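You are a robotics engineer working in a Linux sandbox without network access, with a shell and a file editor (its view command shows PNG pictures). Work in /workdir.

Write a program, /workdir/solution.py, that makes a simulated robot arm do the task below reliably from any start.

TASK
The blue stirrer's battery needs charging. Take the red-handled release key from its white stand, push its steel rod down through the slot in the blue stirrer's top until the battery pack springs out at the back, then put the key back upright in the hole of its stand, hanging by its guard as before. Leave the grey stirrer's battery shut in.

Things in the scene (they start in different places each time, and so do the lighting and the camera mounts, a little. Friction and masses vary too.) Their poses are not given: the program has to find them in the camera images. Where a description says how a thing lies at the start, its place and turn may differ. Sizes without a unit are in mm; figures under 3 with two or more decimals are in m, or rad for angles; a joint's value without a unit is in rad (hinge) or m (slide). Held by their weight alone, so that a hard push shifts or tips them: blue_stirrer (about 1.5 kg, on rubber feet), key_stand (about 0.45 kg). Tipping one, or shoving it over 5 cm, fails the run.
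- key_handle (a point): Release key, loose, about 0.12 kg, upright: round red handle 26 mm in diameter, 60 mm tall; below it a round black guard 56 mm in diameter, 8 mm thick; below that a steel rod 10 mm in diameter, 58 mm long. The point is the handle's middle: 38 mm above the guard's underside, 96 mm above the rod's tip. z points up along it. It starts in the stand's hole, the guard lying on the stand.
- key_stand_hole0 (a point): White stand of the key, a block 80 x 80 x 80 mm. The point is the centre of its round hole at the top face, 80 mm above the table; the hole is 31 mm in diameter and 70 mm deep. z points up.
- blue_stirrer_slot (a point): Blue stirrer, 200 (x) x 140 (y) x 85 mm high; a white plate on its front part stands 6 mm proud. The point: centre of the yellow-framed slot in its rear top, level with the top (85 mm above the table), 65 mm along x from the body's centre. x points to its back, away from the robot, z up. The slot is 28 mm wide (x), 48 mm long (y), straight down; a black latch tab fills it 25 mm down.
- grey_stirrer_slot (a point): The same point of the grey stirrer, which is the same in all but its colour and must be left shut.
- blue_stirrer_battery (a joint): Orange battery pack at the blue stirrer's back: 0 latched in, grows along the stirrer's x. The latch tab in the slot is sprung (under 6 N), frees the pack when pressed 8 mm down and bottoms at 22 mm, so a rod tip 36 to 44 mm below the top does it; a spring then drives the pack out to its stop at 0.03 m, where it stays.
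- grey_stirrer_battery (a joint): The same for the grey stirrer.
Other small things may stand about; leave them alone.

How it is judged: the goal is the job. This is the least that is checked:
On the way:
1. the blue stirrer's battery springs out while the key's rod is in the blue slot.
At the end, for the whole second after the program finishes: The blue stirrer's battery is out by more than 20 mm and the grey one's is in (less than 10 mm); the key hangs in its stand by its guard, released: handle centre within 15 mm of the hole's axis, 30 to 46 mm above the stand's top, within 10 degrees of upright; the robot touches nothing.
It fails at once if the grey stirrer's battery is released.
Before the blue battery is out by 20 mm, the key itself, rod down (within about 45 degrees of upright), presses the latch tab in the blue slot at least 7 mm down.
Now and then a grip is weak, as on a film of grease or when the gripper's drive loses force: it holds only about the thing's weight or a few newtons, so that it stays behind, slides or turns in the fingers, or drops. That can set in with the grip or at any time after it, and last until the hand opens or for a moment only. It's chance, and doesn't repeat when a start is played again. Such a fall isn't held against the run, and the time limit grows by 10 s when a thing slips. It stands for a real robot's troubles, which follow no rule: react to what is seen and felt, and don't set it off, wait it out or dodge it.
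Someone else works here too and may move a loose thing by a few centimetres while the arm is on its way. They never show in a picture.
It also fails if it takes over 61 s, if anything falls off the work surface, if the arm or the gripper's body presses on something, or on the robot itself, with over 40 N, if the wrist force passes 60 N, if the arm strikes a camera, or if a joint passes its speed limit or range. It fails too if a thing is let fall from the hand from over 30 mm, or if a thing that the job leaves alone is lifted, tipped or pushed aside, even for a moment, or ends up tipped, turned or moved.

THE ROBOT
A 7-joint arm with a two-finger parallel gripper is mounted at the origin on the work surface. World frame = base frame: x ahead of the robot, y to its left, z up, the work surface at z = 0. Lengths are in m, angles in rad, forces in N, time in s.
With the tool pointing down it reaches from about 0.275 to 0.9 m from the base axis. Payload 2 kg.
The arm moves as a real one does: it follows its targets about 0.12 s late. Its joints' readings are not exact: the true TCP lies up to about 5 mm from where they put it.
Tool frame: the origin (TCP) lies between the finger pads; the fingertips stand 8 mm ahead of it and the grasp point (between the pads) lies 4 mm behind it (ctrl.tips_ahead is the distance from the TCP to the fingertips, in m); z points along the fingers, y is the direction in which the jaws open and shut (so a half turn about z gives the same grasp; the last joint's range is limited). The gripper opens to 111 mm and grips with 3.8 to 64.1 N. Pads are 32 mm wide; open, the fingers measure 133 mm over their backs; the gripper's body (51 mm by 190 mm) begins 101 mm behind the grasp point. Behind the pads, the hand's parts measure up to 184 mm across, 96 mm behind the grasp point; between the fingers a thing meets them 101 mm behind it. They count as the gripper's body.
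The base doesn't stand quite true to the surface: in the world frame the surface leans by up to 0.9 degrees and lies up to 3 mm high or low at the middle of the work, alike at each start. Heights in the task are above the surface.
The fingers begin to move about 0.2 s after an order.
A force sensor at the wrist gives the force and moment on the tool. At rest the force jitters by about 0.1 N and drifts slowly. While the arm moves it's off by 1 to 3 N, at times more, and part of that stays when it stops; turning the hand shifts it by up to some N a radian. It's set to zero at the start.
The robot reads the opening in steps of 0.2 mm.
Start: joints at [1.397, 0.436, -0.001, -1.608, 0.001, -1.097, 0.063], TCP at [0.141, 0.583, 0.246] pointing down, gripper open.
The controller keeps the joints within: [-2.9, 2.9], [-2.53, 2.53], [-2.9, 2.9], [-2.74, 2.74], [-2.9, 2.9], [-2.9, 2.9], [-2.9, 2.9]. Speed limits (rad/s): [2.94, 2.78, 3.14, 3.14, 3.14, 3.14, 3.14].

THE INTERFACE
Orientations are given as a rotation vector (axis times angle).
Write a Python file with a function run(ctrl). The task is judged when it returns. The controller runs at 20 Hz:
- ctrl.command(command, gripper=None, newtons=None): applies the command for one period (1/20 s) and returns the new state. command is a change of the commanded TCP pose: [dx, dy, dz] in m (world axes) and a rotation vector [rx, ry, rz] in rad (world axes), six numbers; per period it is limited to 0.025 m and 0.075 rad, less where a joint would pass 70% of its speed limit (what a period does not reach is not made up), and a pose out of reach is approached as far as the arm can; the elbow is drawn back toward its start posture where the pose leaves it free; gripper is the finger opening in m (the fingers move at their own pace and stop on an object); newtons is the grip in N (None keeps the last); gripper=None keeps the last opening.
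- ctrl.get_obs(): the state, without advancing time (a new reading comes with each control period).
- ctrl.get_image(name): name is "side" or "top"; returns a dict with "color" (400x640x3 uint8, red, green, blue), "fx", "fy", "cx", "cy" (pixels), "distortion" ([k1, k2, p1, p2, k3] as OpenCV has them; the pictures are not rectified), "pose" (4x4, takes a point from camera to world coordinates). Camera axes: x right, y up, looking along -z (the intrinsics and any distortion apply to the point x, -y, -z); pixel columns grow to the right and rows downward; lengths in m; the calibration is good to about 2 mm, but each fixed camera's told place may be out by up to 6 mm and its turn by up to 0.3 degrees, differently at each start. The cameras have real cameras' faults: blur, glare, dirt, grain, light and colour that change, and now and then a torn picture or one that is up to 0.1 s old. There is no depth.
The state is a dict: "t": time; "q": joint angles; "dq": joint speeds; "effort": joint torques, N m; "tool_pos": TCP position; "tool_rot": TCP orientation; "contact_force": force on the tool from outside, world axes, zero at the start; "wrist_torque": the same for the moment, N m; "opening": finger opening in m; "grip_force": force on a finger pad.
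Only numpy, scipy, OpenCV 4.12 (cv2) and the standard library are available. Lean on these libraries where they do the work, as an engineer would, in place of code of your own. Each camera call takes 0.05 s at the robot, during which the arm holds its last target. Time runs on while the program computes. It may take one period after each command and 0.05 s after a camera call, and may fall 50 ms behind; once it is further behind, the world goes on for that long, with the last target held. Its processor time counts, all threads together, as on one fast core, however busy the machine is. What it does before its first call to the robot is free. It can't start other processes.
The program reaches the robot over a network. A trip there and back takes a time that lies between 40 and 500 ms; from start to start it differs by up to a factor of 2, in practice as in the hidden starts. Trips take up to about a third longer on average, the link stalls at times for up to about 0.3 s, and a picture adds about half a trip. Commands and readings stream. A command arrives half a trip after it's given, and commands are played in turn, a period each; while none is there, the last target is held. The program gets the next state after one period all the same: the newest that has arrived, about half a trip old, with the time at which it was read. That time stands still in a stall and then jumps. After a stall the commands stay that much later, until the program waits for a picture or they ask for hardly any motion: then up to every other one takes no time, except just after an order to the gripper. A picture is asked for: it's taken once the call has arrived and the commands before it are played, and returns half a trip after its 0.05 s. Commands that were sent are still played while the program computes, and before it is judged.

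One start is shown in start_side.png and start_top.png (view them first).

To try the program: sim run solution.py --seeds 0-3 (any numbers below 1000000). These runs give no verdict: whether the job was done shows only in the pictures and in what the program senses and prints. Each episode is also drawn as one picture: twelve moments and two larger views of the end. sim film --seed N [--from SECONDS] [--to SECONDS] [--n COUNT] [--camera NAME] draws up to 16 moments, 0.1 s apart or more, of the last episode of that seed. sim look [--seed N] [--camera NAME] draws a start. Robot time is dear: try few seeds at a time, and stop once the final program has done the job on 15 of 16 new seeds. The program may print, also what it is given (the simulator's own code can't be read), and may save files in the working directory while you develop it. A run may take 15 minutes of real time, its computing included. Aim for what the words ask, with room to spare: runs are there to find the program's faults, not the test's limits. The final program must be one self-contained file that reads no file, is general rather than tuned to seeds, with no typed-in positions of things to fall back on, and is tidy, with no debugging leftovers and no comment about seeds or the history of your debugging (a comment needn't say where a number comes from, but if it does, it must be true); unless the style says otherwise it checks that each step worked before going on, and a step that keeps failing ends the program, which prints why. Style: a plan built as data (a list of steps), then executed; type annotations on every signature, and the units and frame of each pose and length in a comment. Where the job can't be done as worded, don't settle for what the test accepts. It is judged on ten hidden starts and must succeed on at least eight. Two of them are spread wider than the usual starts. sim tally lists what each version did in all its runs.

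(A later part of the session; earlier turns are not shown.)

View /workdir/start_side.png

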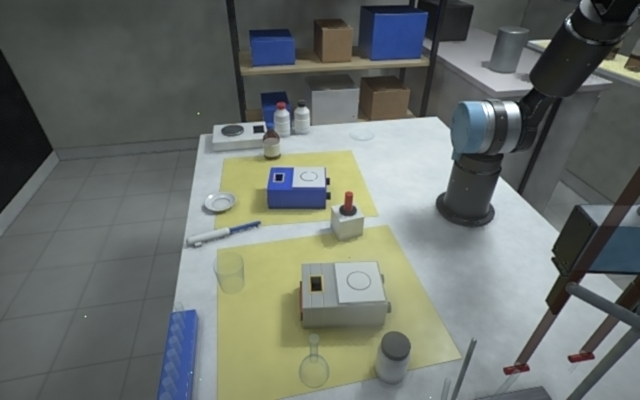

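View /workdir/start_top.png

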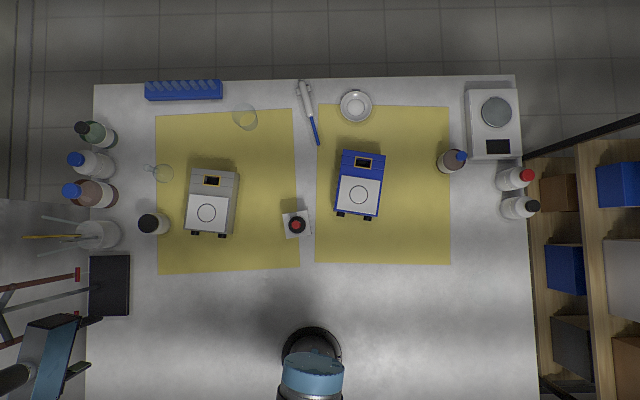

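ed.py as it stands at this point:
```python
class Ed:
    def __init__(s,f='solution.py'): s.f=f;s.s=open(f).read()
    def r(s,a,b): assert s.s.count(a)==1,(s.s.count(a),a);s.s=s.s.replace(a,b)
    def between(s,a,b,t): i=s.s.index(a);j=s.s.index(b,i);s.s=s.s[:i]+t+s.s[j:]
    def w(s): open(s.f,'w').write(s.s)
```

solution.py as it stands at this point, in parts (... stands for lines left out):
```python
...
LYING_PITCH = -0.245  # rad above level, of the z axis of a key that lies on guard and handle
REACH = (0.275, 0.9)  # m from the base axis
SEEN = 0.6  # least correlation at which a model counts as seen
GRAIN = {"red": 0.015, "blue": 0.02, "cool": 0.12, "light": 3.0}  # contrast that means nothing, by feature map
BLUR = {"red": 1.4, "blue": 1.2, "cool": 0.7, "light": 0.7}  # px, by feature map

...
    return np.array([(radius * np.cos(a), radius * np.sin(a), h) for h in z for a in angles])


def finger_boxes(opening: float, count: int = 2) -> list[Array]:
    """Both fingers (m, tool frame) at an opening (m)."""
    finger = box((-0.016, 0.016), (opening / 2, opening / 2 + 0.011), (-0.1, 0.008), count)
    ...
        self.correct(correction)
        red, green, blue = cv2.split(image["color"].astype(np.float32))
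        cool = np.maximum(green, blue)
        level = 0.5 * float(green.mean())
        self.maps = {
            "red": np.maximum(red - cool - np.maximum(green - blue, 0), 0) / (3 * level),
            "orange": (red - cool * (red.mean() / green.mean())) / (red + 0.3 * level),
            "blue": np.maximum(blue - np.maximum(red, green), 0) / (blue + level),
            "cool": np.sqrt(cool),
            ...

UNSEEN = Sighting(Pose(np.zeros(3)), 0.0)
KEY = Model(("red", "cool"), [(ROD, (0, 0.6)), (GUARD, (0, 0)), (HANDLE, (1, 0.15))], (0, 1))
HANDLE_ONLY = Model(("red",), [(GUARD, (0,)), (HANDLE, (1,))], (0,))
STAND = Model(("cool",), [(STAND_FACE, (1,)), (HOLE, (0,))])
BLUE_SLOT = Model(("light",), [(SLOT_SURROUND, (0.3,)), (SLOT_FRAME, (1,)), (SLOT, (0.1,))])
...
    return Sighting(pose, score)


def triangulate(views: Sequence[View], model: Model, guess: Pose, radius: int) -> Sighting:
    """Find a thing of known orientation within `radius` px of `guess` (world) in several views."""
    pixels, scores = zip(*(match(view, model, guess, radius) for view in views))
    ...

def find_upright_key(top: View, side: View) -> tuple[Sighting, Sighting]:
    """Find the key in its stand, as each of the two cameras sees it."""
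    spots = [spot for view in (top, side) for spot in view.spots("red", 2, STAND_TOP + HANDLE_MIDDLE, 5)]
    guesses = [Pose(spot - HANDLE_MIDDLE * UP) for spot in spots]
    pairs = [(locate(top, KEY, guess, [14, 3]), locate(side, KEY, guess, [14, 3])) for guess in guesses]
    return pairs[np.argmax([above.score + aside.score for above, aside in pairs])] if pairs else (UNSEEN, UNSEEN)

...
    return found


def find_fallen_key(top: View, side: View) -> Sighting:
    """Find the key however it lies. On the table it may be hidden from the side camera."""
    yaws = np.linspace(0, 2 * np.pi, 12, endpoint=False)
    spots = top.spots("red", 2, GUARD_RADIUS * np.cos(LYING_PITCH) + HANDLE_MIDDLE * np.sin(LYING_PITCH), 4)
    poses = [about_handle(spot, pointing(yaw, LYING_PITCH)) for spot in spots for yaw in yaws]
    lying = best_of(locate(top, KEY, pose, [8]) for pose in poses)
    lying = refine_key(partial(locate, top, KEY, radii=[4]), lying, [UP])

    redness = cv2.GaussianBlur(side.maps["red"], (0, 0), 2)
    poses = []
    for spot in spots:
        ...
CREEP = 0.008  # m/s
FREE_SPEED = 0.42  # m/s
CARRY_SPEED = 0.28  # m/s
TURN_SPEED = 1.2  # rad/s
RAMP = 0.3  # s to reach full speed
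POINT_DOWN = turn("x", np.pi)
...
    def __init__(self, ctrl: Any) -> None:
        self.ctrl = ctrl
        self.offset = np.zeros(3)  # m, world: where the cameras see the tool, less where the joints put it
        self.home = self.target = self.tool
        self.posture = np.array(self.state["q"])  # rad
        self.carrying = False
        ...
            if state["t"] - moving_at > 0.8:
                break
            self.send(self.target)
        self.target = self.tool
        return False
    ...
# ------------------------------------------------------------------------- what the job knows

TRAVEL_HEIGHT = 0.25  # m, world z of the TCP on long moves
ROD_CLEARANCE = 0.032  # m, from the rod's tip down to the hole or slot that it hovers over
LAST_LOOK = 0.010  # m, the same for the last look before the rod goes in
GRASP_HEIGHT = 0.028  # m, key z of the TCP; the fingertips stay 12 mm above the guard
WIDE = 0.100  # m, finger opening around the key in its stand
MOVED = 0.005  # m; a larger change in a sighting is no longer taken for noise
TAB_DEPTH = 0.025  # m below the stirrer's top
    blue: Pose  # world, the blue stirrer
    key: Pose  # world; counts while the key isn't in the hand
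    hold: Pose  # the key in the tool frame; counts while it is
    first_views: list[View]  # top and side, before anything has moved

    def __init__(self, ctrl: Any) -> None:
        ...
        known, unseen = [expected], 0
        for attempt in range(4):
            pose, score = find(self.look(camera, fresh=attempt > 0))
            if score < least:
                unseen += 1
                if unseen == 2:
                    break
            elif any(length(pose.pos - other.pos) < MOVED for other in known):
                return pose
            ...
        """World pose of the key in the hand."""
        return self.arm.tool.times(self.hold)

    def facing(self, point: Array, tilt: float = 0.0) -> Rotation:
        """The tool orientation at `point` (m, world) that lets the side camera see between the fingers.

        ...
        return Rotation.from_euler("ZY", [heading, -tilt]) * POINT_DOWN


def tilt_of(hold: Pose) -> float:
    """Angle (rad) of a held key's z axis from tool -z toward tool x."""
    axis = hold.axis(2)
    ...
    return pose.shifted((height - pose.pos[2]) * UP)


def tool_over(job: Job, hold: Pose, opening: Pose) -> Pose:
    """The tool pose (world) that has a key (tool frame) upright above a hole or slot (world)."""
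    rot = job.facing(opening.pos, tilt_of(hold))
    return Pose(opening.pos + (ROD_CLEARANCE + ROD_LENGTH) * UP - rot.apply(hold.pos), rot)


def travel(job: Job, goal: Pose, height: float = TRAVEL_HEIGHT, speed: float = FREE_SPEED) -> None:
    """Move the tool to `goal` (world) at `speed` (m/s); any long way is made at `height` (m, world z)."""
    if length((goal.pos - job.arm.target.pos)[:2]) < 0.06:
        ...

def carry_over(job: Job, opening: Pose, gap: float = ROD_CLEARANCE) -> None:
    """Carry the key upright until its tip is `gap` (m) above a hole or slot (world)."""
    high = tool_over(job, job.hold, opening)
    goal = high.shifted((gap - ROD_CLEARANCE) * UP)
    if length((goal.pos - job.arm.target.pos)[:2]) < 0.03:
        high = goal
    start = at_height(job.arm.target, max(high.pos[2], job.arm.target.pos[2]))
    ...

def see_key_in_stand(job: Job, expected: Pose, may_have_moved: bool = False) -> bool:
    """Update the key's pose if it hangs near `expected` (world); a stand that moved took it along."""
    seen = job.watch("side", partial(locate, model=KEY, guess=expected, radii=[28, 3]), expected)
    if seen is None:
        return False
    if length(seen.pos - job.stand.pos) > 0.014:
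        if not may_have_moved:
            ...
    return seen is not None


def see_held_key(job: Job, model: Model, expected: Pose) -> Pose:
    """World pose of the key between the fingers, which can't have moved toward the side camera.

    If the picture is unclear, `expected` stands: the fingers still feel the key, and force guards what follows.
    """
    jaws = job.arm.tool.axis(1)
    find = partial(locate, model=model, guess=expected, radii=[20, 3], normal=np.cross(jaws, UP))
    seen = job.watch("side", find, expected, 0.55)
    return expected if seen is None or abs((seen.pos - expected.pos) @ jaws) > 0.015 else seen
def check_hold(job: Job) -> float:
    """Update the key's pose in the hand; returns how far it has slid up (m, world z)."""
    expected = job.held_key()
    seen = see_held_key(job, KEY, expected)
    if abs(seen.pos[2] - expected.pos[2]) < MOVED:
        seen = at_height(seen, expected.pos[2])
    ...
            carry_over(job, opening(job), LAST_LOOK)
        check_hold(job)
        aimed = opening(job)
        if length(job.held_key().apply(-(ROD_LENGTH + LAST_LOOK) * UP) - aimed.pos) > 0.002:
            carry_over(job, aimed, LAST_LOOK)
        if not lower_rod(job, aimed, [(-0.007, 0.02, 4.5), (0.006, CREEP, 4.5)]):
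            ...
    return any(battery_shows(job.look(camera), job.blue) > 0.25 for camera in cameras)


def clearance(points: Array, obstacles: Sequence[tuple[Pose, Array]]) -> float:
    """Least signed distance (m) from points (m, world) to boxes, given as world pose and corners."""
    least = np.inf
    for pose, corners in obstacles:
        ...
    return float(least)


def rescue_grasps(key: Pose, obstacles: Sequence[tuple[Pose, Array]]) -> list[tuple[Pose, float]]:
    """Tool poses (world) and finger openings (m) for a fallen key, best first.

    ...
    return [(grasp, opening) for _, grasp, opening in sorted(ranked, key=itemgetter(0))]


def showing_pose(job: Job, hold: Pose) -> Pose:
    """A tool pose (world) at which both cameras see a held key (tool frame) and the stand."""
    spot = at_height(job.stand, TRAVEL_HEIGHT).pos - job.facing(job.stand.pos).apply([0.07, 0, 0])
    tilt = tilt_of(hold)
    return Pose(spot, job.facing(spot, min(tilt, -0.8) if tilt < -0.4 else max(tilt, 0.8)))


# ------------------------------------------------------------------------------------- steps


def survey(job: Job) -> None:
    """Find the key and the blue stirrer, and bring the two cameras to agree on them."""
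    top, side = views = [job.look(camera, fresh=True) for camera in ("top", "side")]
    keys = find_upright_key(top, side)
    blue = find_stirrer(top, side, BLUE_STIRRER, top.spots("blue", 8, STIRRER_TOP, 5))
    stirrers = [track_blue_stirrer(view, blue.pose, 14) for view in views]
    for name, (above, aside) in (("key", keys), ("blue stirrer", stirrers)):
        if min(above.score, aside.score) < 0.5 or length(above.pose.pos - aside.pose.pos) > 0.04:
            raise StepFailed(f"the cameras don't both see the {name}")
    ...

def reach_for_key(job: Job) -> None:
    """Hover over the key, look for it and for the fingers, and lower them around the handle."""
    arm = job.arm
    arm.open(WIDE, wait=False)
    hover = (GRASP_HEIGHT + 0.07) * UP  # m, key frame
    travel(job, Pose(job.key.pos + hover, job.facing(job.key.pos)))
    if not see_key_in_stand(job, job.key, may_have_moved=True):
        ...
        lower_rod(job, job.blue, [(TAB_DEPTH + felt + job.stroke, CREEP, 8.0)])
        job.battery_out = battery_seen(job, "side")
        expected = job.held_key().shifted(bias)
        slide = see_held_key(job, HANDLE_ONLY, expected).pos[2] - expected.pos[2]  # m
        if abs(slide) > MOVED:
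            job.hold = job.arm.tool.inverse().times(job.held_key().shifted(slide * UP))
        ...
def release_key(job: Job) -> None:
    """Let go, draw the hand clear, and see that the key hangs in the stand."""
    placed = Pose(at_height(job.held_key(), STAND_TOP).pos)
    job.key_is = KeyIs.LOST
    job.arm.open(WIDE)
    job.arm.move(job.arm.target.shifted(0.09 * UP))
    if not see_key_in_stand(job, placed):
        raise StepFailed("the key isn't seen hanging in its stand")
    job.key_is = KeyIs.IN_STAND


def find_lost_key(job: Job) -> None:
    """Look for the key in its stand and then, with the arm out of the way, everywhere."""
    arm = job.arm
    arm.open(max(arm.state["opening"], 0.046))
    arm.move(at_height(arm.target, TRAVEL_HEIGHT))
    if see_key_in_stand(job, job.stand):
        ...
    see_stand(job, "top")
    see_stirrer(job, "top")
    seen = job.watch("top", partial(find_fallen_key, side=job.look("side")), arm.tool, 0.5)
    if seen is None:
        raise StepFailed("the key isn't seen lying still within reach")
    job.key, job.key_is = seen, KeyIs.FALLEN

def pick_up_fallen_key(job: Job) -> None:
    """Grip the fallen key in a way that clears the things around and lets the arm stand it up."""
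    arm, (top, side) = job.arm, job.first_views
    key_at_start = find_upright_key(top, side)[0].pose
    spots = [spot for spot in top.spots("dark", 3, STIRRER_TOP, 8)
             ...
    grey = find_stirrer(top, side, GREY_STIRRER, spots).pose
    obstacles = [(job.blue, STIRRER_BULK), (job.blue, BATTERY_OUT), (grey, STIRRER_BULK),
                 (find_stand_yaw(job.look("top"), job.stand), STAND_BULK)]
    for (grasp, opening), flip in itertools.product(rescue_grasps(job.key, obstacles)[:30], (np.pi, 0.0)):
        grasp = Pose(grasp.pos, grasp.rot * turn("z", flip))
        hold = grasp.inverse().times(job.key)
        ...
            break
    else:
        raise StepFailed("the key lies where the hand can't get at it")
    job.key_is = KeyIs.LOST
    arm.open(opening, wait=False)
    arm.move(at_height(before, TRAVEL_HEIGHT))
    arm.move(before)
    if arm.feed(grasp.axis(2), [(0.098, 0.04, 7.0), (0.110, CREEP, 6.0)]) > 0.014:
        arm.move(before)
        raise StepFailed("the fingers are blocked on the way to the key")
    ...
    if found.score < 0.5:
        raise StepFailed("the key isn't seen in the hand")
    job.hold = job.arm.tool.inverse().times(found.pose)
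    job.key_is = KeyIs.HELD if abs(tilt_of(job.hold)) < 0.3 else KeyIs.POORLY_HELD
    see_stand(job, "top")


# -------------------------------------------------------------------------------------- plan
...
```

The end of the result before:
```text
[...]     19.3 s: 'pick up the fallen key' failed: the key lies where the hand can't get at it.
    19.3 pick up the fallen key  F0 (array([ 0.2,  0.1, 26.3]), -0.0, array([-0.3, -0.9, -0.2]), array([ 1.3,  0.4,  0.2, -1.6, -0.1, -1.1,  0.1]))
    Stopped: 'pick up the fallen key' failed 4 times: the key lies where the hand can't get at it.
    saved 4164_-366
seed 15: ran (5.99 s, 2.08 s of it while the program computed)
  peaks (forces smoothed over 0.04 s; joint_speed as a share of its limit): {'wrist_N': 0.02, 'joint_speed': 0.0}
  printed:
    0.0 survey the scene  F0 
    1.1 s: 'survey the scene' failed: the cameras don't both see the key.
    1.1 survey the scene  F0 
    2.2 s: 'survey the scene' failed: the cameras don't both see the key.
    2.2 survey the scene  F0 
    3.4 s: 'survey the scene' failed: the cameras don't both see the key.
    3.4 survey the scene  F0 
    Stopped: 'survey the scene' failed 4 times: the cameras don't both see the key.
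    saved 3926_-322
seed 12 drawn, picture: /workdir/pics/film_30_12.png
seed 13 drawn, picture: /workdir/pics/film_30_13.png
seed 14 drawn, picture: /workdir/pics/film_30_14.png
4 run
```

```bash
cd /workdir; cat > t4.py <<'E'
from solution import *
import pickle,glob
np.set_printoptions(suppress=True,precision=3,linewidth=200)
V=lambda i:View(i,np.zeros(6));rows=[]
def crop(m,c,r=50):
    p=cv2.resize(cv2.getRectSubPix(m,(r,r),tuple(c)),(300,300),interpolation=2)
    return np.dstack([p.clip(0,255).astype(np.uint8)]*3) if p.ndim==2 else p[...,::-1]
F=[]
for f in('4049_-295','3926_-322'):
    ims=pickle.load(open(f'data/rc_{f}.pkl','rb'))[1];t,s=V(ims[0][2]),V(ims[1][2]);a,b=find_upright_key(t,s);print(a.pose.pos,a.score,b.pose.pos,b.score)
    rows.append(np.hstack([crop(m,v.project(a.pose.pos+.02*UP)[0]) for v,i in((t,ims[0][2]),(s,ims[1][2])) for m in(i['color'],v.maps['red']*600,v.maps['cool']*16)]));F.append(cv2.resize(ims[1][2]['color'][...,::-1],(900,562)))
r=[]
for f,p in(('4049_-295',(.674,-.015)),('4195_-390',(.487,-.083)),('4164_-366',(.7,-.134))):
    ims=pickle.load(open(f'data/rc_{f}.pkl','rb'))[1]
    for c in('top','side'):
        i=[x for x in ims if 'lost' in x[0] and x[1]==c][-1][2];r.append(crop(i['color'],V(i).project(np.r_[p,.03])[0],100))
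cv2.imwrite('m.png',np.vstack([np.hstack(F)]+rows+[np.hstack(r)]))
for n,o,z in pickle.load(open(f'data/rc_4195_-390.pkl','rb'))[0]:
    if 7.6<o['t']<8.7 or 13.7<o['t']<14.8: print(round(o['t'],2),o['tool_pos'][2].round(3),o['contact_force'].round(1),round(o['opening'],4),round(o['grip_force'],1))
E
python3 t4.py
```

View /workdir/m.png

```text
[0.618 0.072 0.08 ] 0.9323124885559082 [0.619 0.073 0.08 ] 0.6177077293395996
[ 0.532 -0.097  0.08 ] 0.9287444353103638 [ 0.528 -0.093  0.08 ] 0.3912185952067375
7.61 0.108 [0.5 0.1 0.1] 0.0448 0.0
7.66 0.108 [ 0.6 -0.1  0.2] 0.0304 0.0
7.71 0.108 [-0.3  0.6  3. ] 0.0257 14.0
7.77 0.108 [0.6 0.1 0.4] 0.0257 14.0
7.82 0.108 [0.5 0.1 1.3] 0.0257 14.0
7.87 0.108 [0.7 0.3 0.7] 0.0257 10.4
7.92 0.108 [ 0.9 -0.   0.1] 0.0259 2.9
7.97 0.108 [0.7 0.1 0.1] 0.0259 2.4
8.0 0.108 [0.6 0.  0.1] 0.0259 2.3
8.05 0.108 [0.3 0.  0.4] 0.0259 2.3
8.12 0.108 [ 0.4 -0.1 -0.3] 0.0259 2.3
8.17 0.108 [ 1.5  0.3 -0.7] 0.0259 2.3
8.22 0.11 [ 0.5  0.3 -1.5] 0.0259 2.3
8.26 0.113 [ 0.2  0.5 -1.3] 0.0259 2.3
8.29 0.116 [ 0.3  0.3 -1.6] 0.0259 2.3
8.36 0.125 [-0.1  1.  -1.9] 0.0259 2.3
8.42 0.137 [ 0.5  0.9 -1.1] 0.0259 2.3
8.46 0.147 [ 0.5  0.8 -0.8] 0.0259 2.3
8.51 0.16 [-0.1  0.6 -0.1] 0.0185 0.0
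8.57 0.174 [0.4 0.7 0.8] 0.0054 0.0
8.62 0.185 [0.5 0.3 1.4] 0.0018 0.0
8.67 0.192 [1.2 0.7 1.3] 0.0006 0.0
13.74 0.108 [0.4 0.1 0.7] 0.0732 0.0
13.79 0.108 [0.2 0.2 0.5] 0.0591 0.0
13.84 0.108 [0.3 0.1 0.7] 0.0448 0.0
13.88 0.108 [0.  0.3 0.6] 0.0328 0.0
13.94 0.108 [-0.3  0.7  4.7] 0.0257 14.0
13.99 0.108 [0.5 0.5 1. ] 0.0257 13.9
14.03 0.108 [0.2 0.1 0.5] 0.0257 13.9
14.07 0.108 [0.2 0.4 0.9] 0.0257 13.9
14.15 0.108 [0.3 0.2 0.3] 0.0259 5.4
14.2 0.108 [0.4 0.2 0.2] 0.0259 4.5
14.24 0.108 [0.6 0.  0.1] 0.0259 4.4
14.28 0.108 [0.5 0.2 0.3] 0.0259 4.3
14.32 0.108 [ 0.2  0.3 -0.5] 0.0259 4.3
14.37 0.108 [ 1.   0.2 -0.4] 0.0259 4.3
14.44 0.11 [ 0.5  0.4 -1.6] 0.0259 4.3
14.48 0.113 [ 0.1  0.2 -2.1] 0.0259 4.3
14.55 0.122 [ 1.3  0.6 -2.4] 0.0259 4.3
14.59 0.13 [ 1.1 -0.2 -2.2] 0.0259 4.3
14.63 0.139 [ 0.7 -0.  -1.9] 0.0259 4.3
14.69 0.153 [-0.3  0.3 -1. ] 0.0255 4.1
14.74 0.166 [0.4 0.3 1. ] 0.0103 0.0
14.78 0.176 [0.8 0.1 0.6] 0.0044 0.0
```

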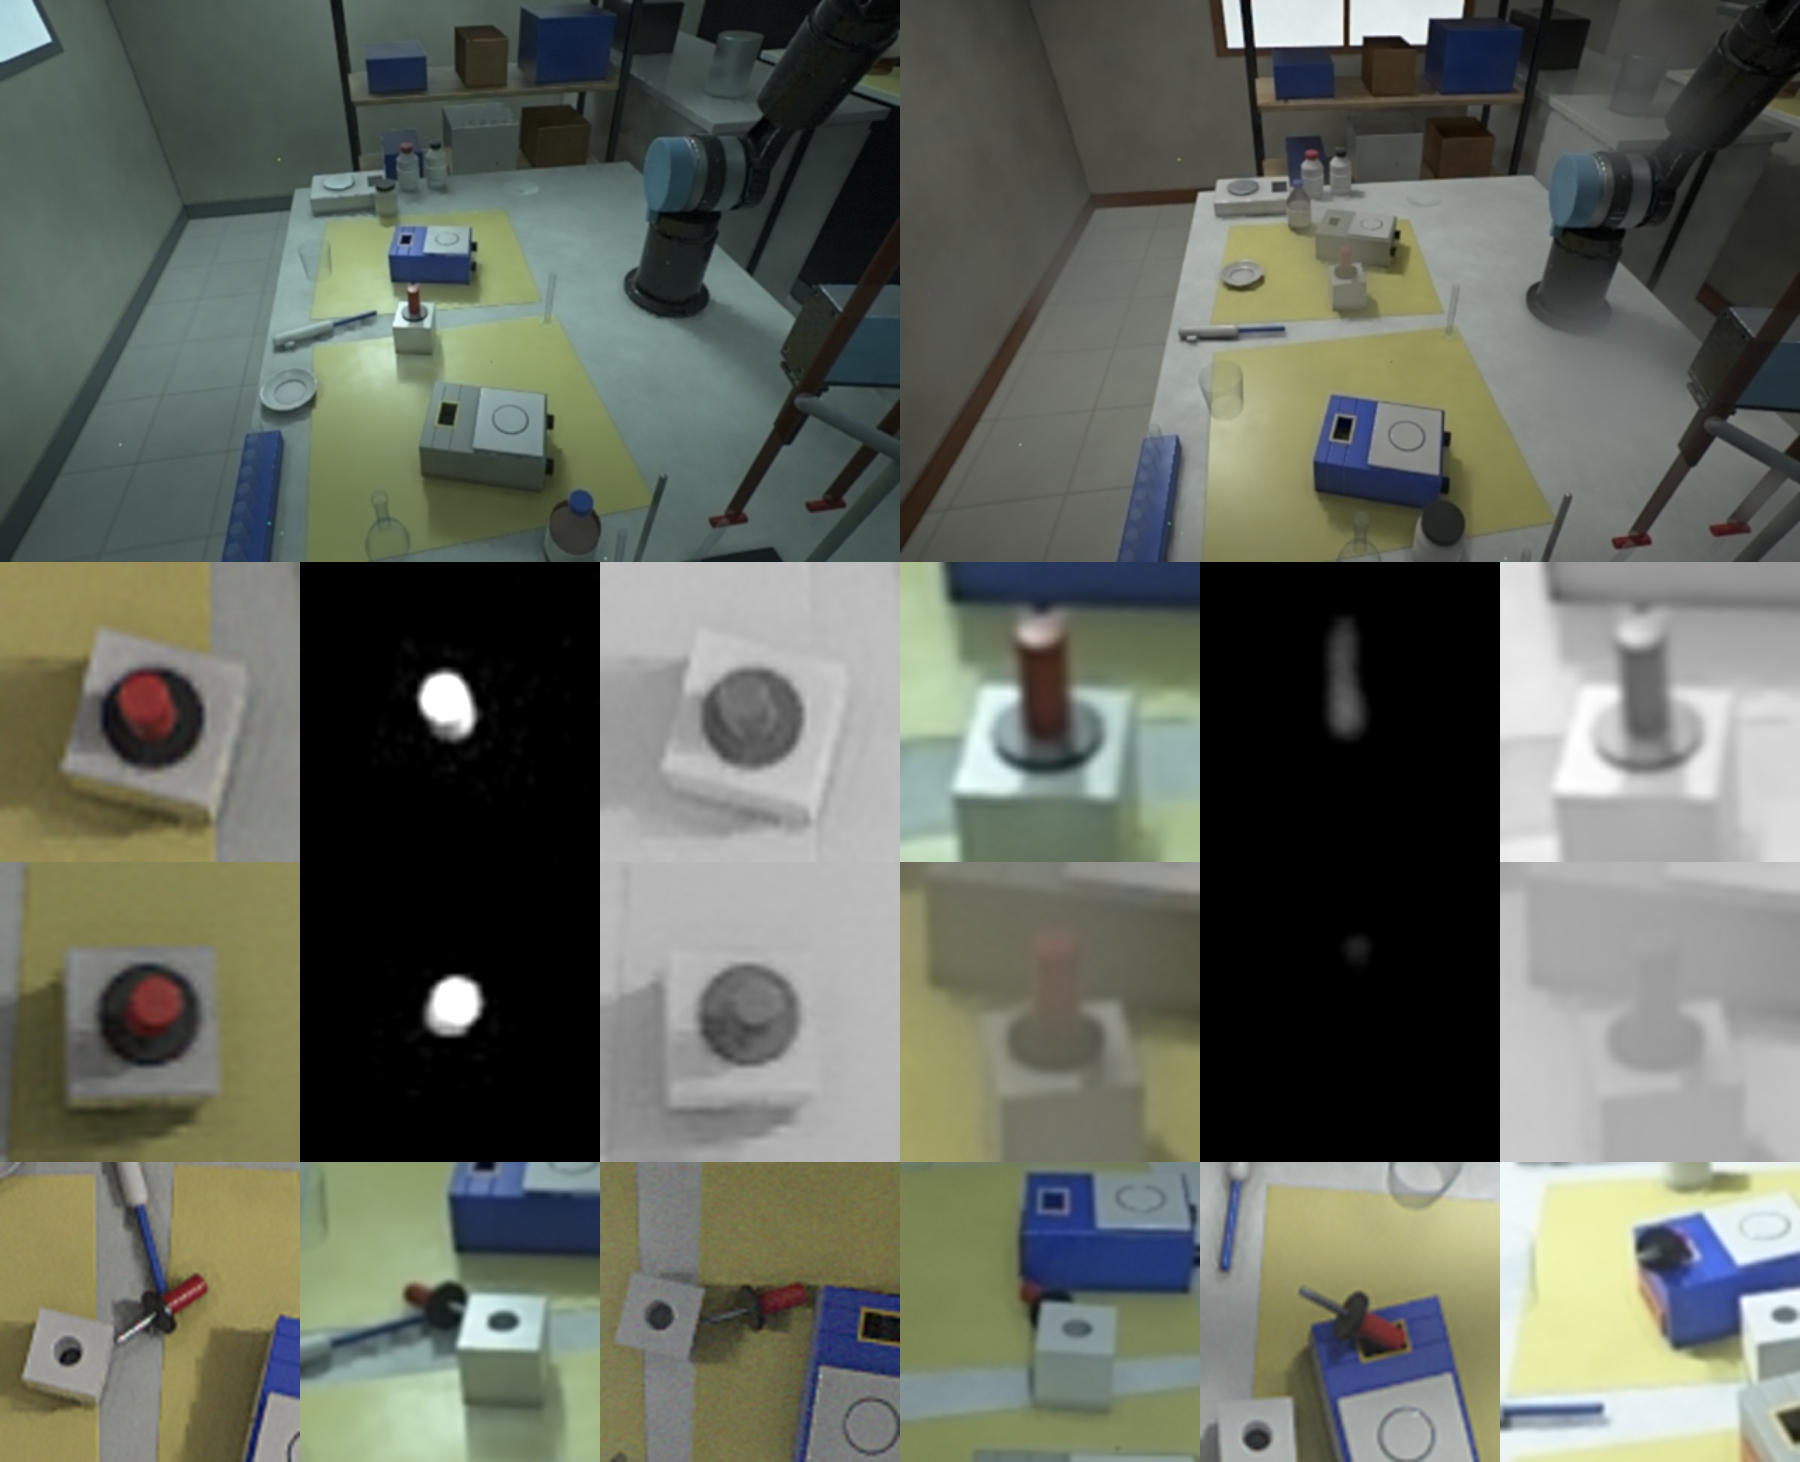

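```bash
cd /workdir; python3 - <<'E'
from ed import Ed
e=Ed()
e.r('''            "red": np.maximum(red - cool - np.maximum(green - blue, 0), 0) / (3 * level),
''','''            "red": balanced - green + 0.2 * np.maximum(blue - green, 0),
            "scarlet": (balanced - cool - 0.7 * np.maximum(green - blue, 0)) / (red + level),
''')
e.r('(red - cool * (red.mean() / green.mean())) / (red + 0.3 * level)','(balanced - cool) / (balanced + 0.3 * level)')
e.r('''        level = 0.5 * float(green.mean())
''','''        level = 0.5 * float(green.mean())
        balanced = red * float(np.median((green[::4, ::4] + 1) / (red[::4, ::4] + 1)))
''')
e.r('"red": 0.015','"red": 2.5');e.s=e.s.replace('spots("red"','spots("scarlet"').replace('side.maps["red"]','side.maps["scarlet"]')
e.r('HANDLE_ONLY = Model','''GLARING_KEY = KEY._replace(parts=[
    *KEY.parts[:2], (cylinder(0.026, (0.008, 0.008)), (0, 0.6)),
    KEY.parts[2], (cylinder(0.012, (0.068, 0.068)), (0.8, 1)),
])
HANDLE_ONLY = Model''')
e.r('def triangulate','''def locate_key(view: View, guess: Pose, radii: Sequence[int], normal: Array = UP,
               looks: Sequence[Model] = (KEY, GLARING_KEY)) -> Sighting:
    """As locate, for the key, whose level faces may or may not mirror a lamp."""
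    return best_of(locate(view, model, guess, radii, normal) for model in looks)


def triangulate''')
e.r('(locate(top, KEY, guess, [14, 3]), locate(side, KEY, guess, [14, 3]))','(locate_key(top, guess, [14, 3]), locate_key(side, guess, [14, 3]))')
e.r('partial(locate, model=KEY, guess=expected, radii=[28, 3])','partial(locate_key, guess=expected, radii=[28, 3])')
e.r('def see_held_key(job: Job, model: Model,','def see_held_key(job: Job, looks: Sequence[Model],')
e.r('partial(locate, model=model, guess=expected, radii=[20, 3], normal=np.cross(jaws, UP))','partial(locate_key, guess=expected, radii=[20, 3], normal=np.cross(jaws, UP), looks=looks)')
e.r('see_held_key(job, KEY, ','see_held_key(job, [KEY, GLARING_KEY], ');e.r('see_held_key(job, HANDLE_ONLY, ','see_held_key(job, [HANDLE_ONLY], ')
# obstacles / fallen key
i=e.s.index('def clearance');j=e.s.index('def rescue_grasps');c=e.s[i:j];e.s=e.s[:i]+e.s[j:]
e.r('def finger_boxes',c.replace(' to boxes, given as world pose and corners.',' to some boxes.')+'def finger_boxes')
e.s=e.s.replace('Sequence[tuple[Pose, Array]]','Sequence[Obstacle]')
e.r('def turn(','Obstacle = tuple[Pose, Array]  # a box: its frame in the world, and its corners (m) in that frame\n\n\ndef turn(')
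e.between('def find_fallen_key','    poses = [about_handle(spot','''def find_fallen_key(top: View, side: View, obstacles: Sequence[Obstacle]) -> Sighting:
    """Find the key however it lies. If the side camera can't see it, it's taken to lie on what's under it."""
    resting = GUARD_RADIUS * np.cos(LYING_PITCH) + HANDLE_MIDDLE * np.sin(LYING_PITCH)  # m, handle above support

    def supported(spot: Array) -> Array:
        high = top.on_plane(top.project(spot)[0], (STIRRER_TOP + resting) * UP)
        return high if clearance(high[None] - 0.06 * UP, obstacles) < 0 else spot

    yaws = np.linspace(0, 2 * np.pi, 12, endpoint=False)
    spots = [supported(spot) for spot in top.spots("scarlet", 2, resting, 4)]
''')
e.r('''            if score < least:
                unseen''','''            if score < least:
                if score > 0.7 * least and length(pose.pos - expected.pos) < MOVED:
                    return expected  # too faint to measure, but just where it should be
                unseen''')
e.r('''    first_views: list[View]''','''    obstacles: list[Obstacle]  # counts while the key is fallen
    first_views: list[View]''')
e.between('    def facing','def tilt_of','''    def flipped(self, tilt: float) -> bool:
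        """Whether tool x has to point away from the side camera at a `tilt` (rad; see facing)."""
        if abs(tilt) > 0.4:
            return tilt < 0
        return self.arm.target.axis(0)[:2] @ (self.first_views[1].origin - self.stand.pos)[:2] < 0

    def facing(self, point: Array, tilt: float = 0.0) -> Rotation:
        """The tool orientation at `point` (m, world) that lets the side camera see between the fingers.

        The vertical lies at `tilt` (rad) from tool -z toward tool x. A hand that leans far leans
        away from the camera.
        """
        heading = bearing(self.first_views[1].origin - point) + np.pi * self.flipped(tilt)
        return Rotation.from_euler("ZY", [heading, -np.clip(tilt, -MOST_TILT, MOST_TILT)]) * POINT_DOWN


''')
e.r('WIDE = 0.100','MOST_TILT = 1.42  # rad of the hand from the vertical; keeps the wrist above the stirrers\nWIDE = 0.100')
e.between('def tool_over','def travel','''def tool_over(job: Job, hold: Pose, opening: Pose, gap: float = ROD_CLEARANCE) -> Pose:
    """The tool pose (world) that has a key (tool frame) upright, its tip `gap` (m) above an opening (world)."""
    rot = job.facing(opening.pos, tilt_of(hold))
    lower_third = hold.apply(-2 / 3 * ROD_LENGTH * UP)  # m, tool frame; centring it shares out any tilt that is left
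    return Pose(opening.pos + (gap + ROD_LENGTH / 3) * UP - rot.apply(lower_third), rot)


''')
e.r('''    high = tool_over(job, job.hold, opening)
    goal = high.shifted((gap - ROD_CLEARANCE) * UP)
''','''    high, goal = tool_over(job, job.hold, opening), tool_over(job, job.hold, opening, gap)
''')
e.r('length(job.held_key().apply(-(ROD_LENGTH + LAST_LOOK) * UP) - aimed.pos) > 0.002','length(tool_over(job, job.hold, aimed, LAST_LOOK).pos - job.arm.target.pos) > 0.002')
e.between('def showing_pose','\n\n# -----','''def showing_pose(job: Job, hold: Pose) -> Pose:
    """A tool pose (world) above the stand at which both cameras see a held key (tool frame)."""
    spot, tilt = at_height(job.stand, TRAVEL_HEIGHT).pos, tilt_of(hold)
    return Pose(spot, job.facing(spot, min(tilt, -0.8) if job.flipped(tilt) else max(tilt, 0.8)))


def map_obstacles(job: Job) -> list[Obstacle]:
    """The stirrers and the stand, with the arm out of the top camera's way."""
    see_stand(job, "top")
    see_stirrer(job, "top")
    top, side = job.first_views
    spots = [spot for spot in top.spots("dark", 3, STIRRER_TOP, 8)
             if length(spot - job.blue.pos) > 0.12 and length(spot - job.stand.pos) > 0.08]
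    grey = find_stirrer(top, side, GREY_STIRRER, spots).pose
    return [(job.blue, STIRRER_BULK), (job.blue, BATTERY_OUT if job.battery_out else BATTERY_IN),
            (grey, STIRRER_BULK), (grey, BATTERY_IN), (find_stand_yaw(job.look("top"), job.stand), STAND_BULK)]
''')
e.between('''    arm.open(max(arm.state["opening"], 0.046))''','''    if seen is None:
        raise StepFailed("the key isn't seen lying''','''    arm.open(max(arm.state["opening"], 0.046), wait=arm.state["opening"] > 0.6 * HANDLE_WIDTH)
    if length((arm.target.pos - job.stand.pos)[:2]) < 0.04:
        arm.move(at_height(arm.target, max(arm.target.pos[2], STAND_TOP + 0.11)))
        if see_key_in_stand(job, job.stand):
            job.key_is = KeyIs.IN_STAND
            return
    travel(job, Pose(PARK, turn("z", bearing(PARK) / 2) * POINT_DOWN))
    above = locate_key(job.look("top"), job.stand, [22, 3])
    aside = locate_key(job.look("side"), above.pose, [8, 3])
    if above.score > 0.7 and aside.score > 0.45 and length(above.pose.pos - aside.pose.pos) < MOVED:
        job.key, job.stand, job.key_is = above.pose, above.pose, KeyIs.IN_STAND
        return
    job.obstacles = map_obstacles(job)
    seen = job.watch("top", partial(find_fallen_key, side=job.look("side"), obstacles=job.obstacles), arm.tool, 0.5)
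''')
e.r('self.home = self.target = self.tool','self.target = self.tool')
e.r('ROD_CLEARANCE = 0.032',"PARK = np.array([0.26, 0.33, TRAVEL_HEIGHT])  # m, world: the TCP with the arm out of both cameras' way\nROD_CLEARANCE = 0.032")
e.between('    arm, (top, side) = job.arm','    for (grasp, opening), flip','''    arm = job.arm
    job.key_is = KeyIs.LOST
''')
e.r('''    job.key_is = KeyIs.LOST
    arm.open(opening, wait=False)
    arm.move(at_height(before, TRAVEL_HEIGHT))
    arm.move(before)
''','''    arm.open(opening, wait=False)
    arm.move(at_height(before, TRAVEL_HEIGHT), before)
''')
e.r('[(0.098, 0.04, 7.0), (0.110, CREEP, 6.0)]','[(0.100, 0.04, 7.0), (0.110, CREEP, 6.0)]')
e.r('''    job.key_is = KeyIs.HELD if abs(tilt_of(job.hold)) < 0.3 else KeyIs.POORLY_HELD
    see_stand(job, "top")
''','''    # A leaning hand may work at the slot only if it then reaches back over the stand, where it has room.
    has_room = length(views[1].origin - job.blue.pos) < length(views[1].origin - job.stand.pos)
    fit = abs(tilt_of(job.hold)) < 0.3 or (has_room and job.arm.can_follow([tool_over(job, job.hold, job.blue, -0.05)]))
    job.key_is = KeyIs.HELD if fit else KeyIs.POORLY_HELD
''')
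e.r('TRIES = 4','TRIES = 5');e.r('TURN_SPEED = 1.2','TURN_SPEED = 1.3')
e.w()
e=Ed('harness.txt');e.r("BLUE_STIRRER if 'guess'","KEY if 'radii' in find.keywords else BLUE_STIRRER if 'guess'");e.w()
E
cat > t5.py <<'E'
from solution import *
import pickle,glob
np.set_printoptions(suppress=True,precision=1,linewidth=200)
V=lambda i:View(i,np.zeros(6))
S=[[d[1] for d in pickle.load(open(f,'rb'))[:2]] for f in sorted(glob.glob('data/p*'))]+[[d[2] for d in pickle.load(open(f,'rb'))[1][:2]] for f in sorted(glob.glob('data/rc*'))]
for t,s in S:
    a,b=find_upright_key(V(t),V(s));print('%.2f %.2f'%(a.score,b.score),(b.pose.pos-a.pose.pos)[:2]*1e3,end=' | ')
print()
for f in sorted(glob.glob('data/r[ab]*')):
    try: log,ims,cor,blue,stand=pickle.load(open(f,'rb'))
    except EOFError: continue
    out=[]
    for n,c,i,o in ims:
        if c=='side' and o['opening']<.03 and 'press' not in n:
            T=Pose(o['tool_pos'],Rotation.from_rotvec(o['tool_rot']));K=Pose(T.pos-.028*UP);s=locate_key(View(i,cor[c]),K,[20,3],T.axis(0));out.append('%.2f:%.1f'%(s.score,(s.pose.pos-K.pos)[2]*1e3))
    print(f,*out)
tiles=[]
def ov(i,v,P,shapes):
    cc=np.rint(v.project(P.apply(.01*UP))[0]);q=cv2.resize(cv2.getRectSubPix(i['color'][...,::-1].copy(),(57,57),tuple(cc)),None,fx=8,fy=8,interpolation=2)
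    for sh in shapes+[P.apply(x) for x in(ROD,GUARD,HANDLE)]: cv2.polylines(q,[cv2.convexHull(((v.project(sh)-cc+28.5)*8).astype(np.int32))],True,(0,255,0))
    tiles.append(q)
for f in('4049_-295','4195_-390','4164_-366'):
    log,ims,cor,blue,stand=pickle.load(open(f'data/rc_{f}.pkl','rb'))
    I=[[x for x in ims if 'lost' in x[0] and x[1]==c][-1][2] for c in('top','side')];vs=[View(i,cor[c]) for i,c in zip(I,cor)]
    ob=[(Pose(*blue),STIRRER_BULK),(Pose(*stand),STAND_BULK)];k=find_fallen_key(*vs,ob);print(k.score,k.pose.pos*1e3,k.pose.axis(2),len(rescue_grasps(k.pose,ob)))
    for i,v in zip(I,vs):ov(i,v,k.pose,[])
    M=[[x for x in ims if 'meas' in x[0] and x[1]==c][-1:] for c in('top','side')]
    if M[0]:
        o=M[0][0][3];T=Pose(o['tool_pos'],Rotation.from_rotvec(o['tool_rot']));vs=[View(m[0][2],cor[c]) for m,c in zip(M,cor)]
        k=refine_key(partial(triangulate,vs,KEY,radius=4),triangulate(vs,KEY,Pose(T.pos-.03*UP),16),[T.axis(1)]);print(k.score,T.inverse().times(k.pose).pos*1e3)
        for m,v in zip(M,vs):ov(m[0][2],v,k.pose,[T.apply(x) for x in finger_boxes(.026)])
tiles+=[tiles[0]*0]*2;cv2.imwrite('m.png',np.vstack([np.hstack(tiles[i:i+4]) for i in(0,4,8)]))
E
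python3 t5.py
```

View /workdir/m.png

```text
0.93 0.92 [-2.2 -0.1] | 0.86 0.94 [-6.4  1.3] | 0.91 0.94 [1.8 8.8] | 0.94 0.93 [ 3.7 -6.1] | 0.94 0.86 [6.7 5.4] | 0.93 0.94 [1.1 1.3] | 0.90 0.88 [0.4 2.6] | 0.93 0.90 [3.8 1. ] | 0.94 0.86 [-3.5 -6. ] | 0.90 0.94 [-0.7 13.9] | 0.94 0.86 [-0.8  7.6] | 0.95 0.92 [11.7 -5.7] | 0.93 0.72 [-3.5  1.6] | 0.93 0.75 [ 0.8 -4.7] | 0.93 0.86 [ 5.8 -5.8] | 0.91 0.93 [-7.2 -5.7] | 
data/ra_3822_-455.pkl 0.81:-0.8 0.81:1.0 0.82:-1.0 0.82:-1.0 0.83:2.2
data/ra_4172_-277.pkl 0.77:5.9 0.77:3.6 0.76:15.6 0.78:15.7 0.79:15.0 0.79:13.5 0.76:17.7 0.80:11.4
data/ra_4224_-503.pkl 0.83:0.2 0.81:3.8 0.84:0.9 0.82:1.8
data/rb_3921_-443.pkl 0.80:3.6 0.80:6.0 0.80:6.5 0.72:5.5 0.81:4.1 0.79:4.0 0.81:2.2
data/rb_3956_-369.pkl 0.81:4.7 0.81:-0.7 0.81:-0.8 0.81:-1.0 0.82:-1.4 0.83:0.0 0.81:-0.5 0.80:1.2 0.82:5.3 0.83:6.7
data/rb_4172_-277.pkl 0.77:5.9 0.81:3.4 0.79:4.5 0.79:4.5 0.80:3.5 0.75:4.3 0.77:6.1 0.77:7.1 0.80:2.5
data/rb_4219_-459.pkl 0.73:-1.2 0.73:-1.4 0.79:-0.4 0.72:0.1 0.74:3.2 0.71:0.4 0.79:0.3
0.8082265853881836 [674.6 -14.5  27.2] [ 0.5 -0.8 -0.2] 27
0.7942122220993042 [22.6 -0.8 15.4]
0.7943597435951233 [487.  -82.3  27.2] [ 0.3 -0.9 -0.2] 2
0.8096449971199036 [25.1 -1.  12.3]
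0.8079145550727844 [ 680.6 -126.4  112.2] [-0.4 -0.9 -0.2] 7
```

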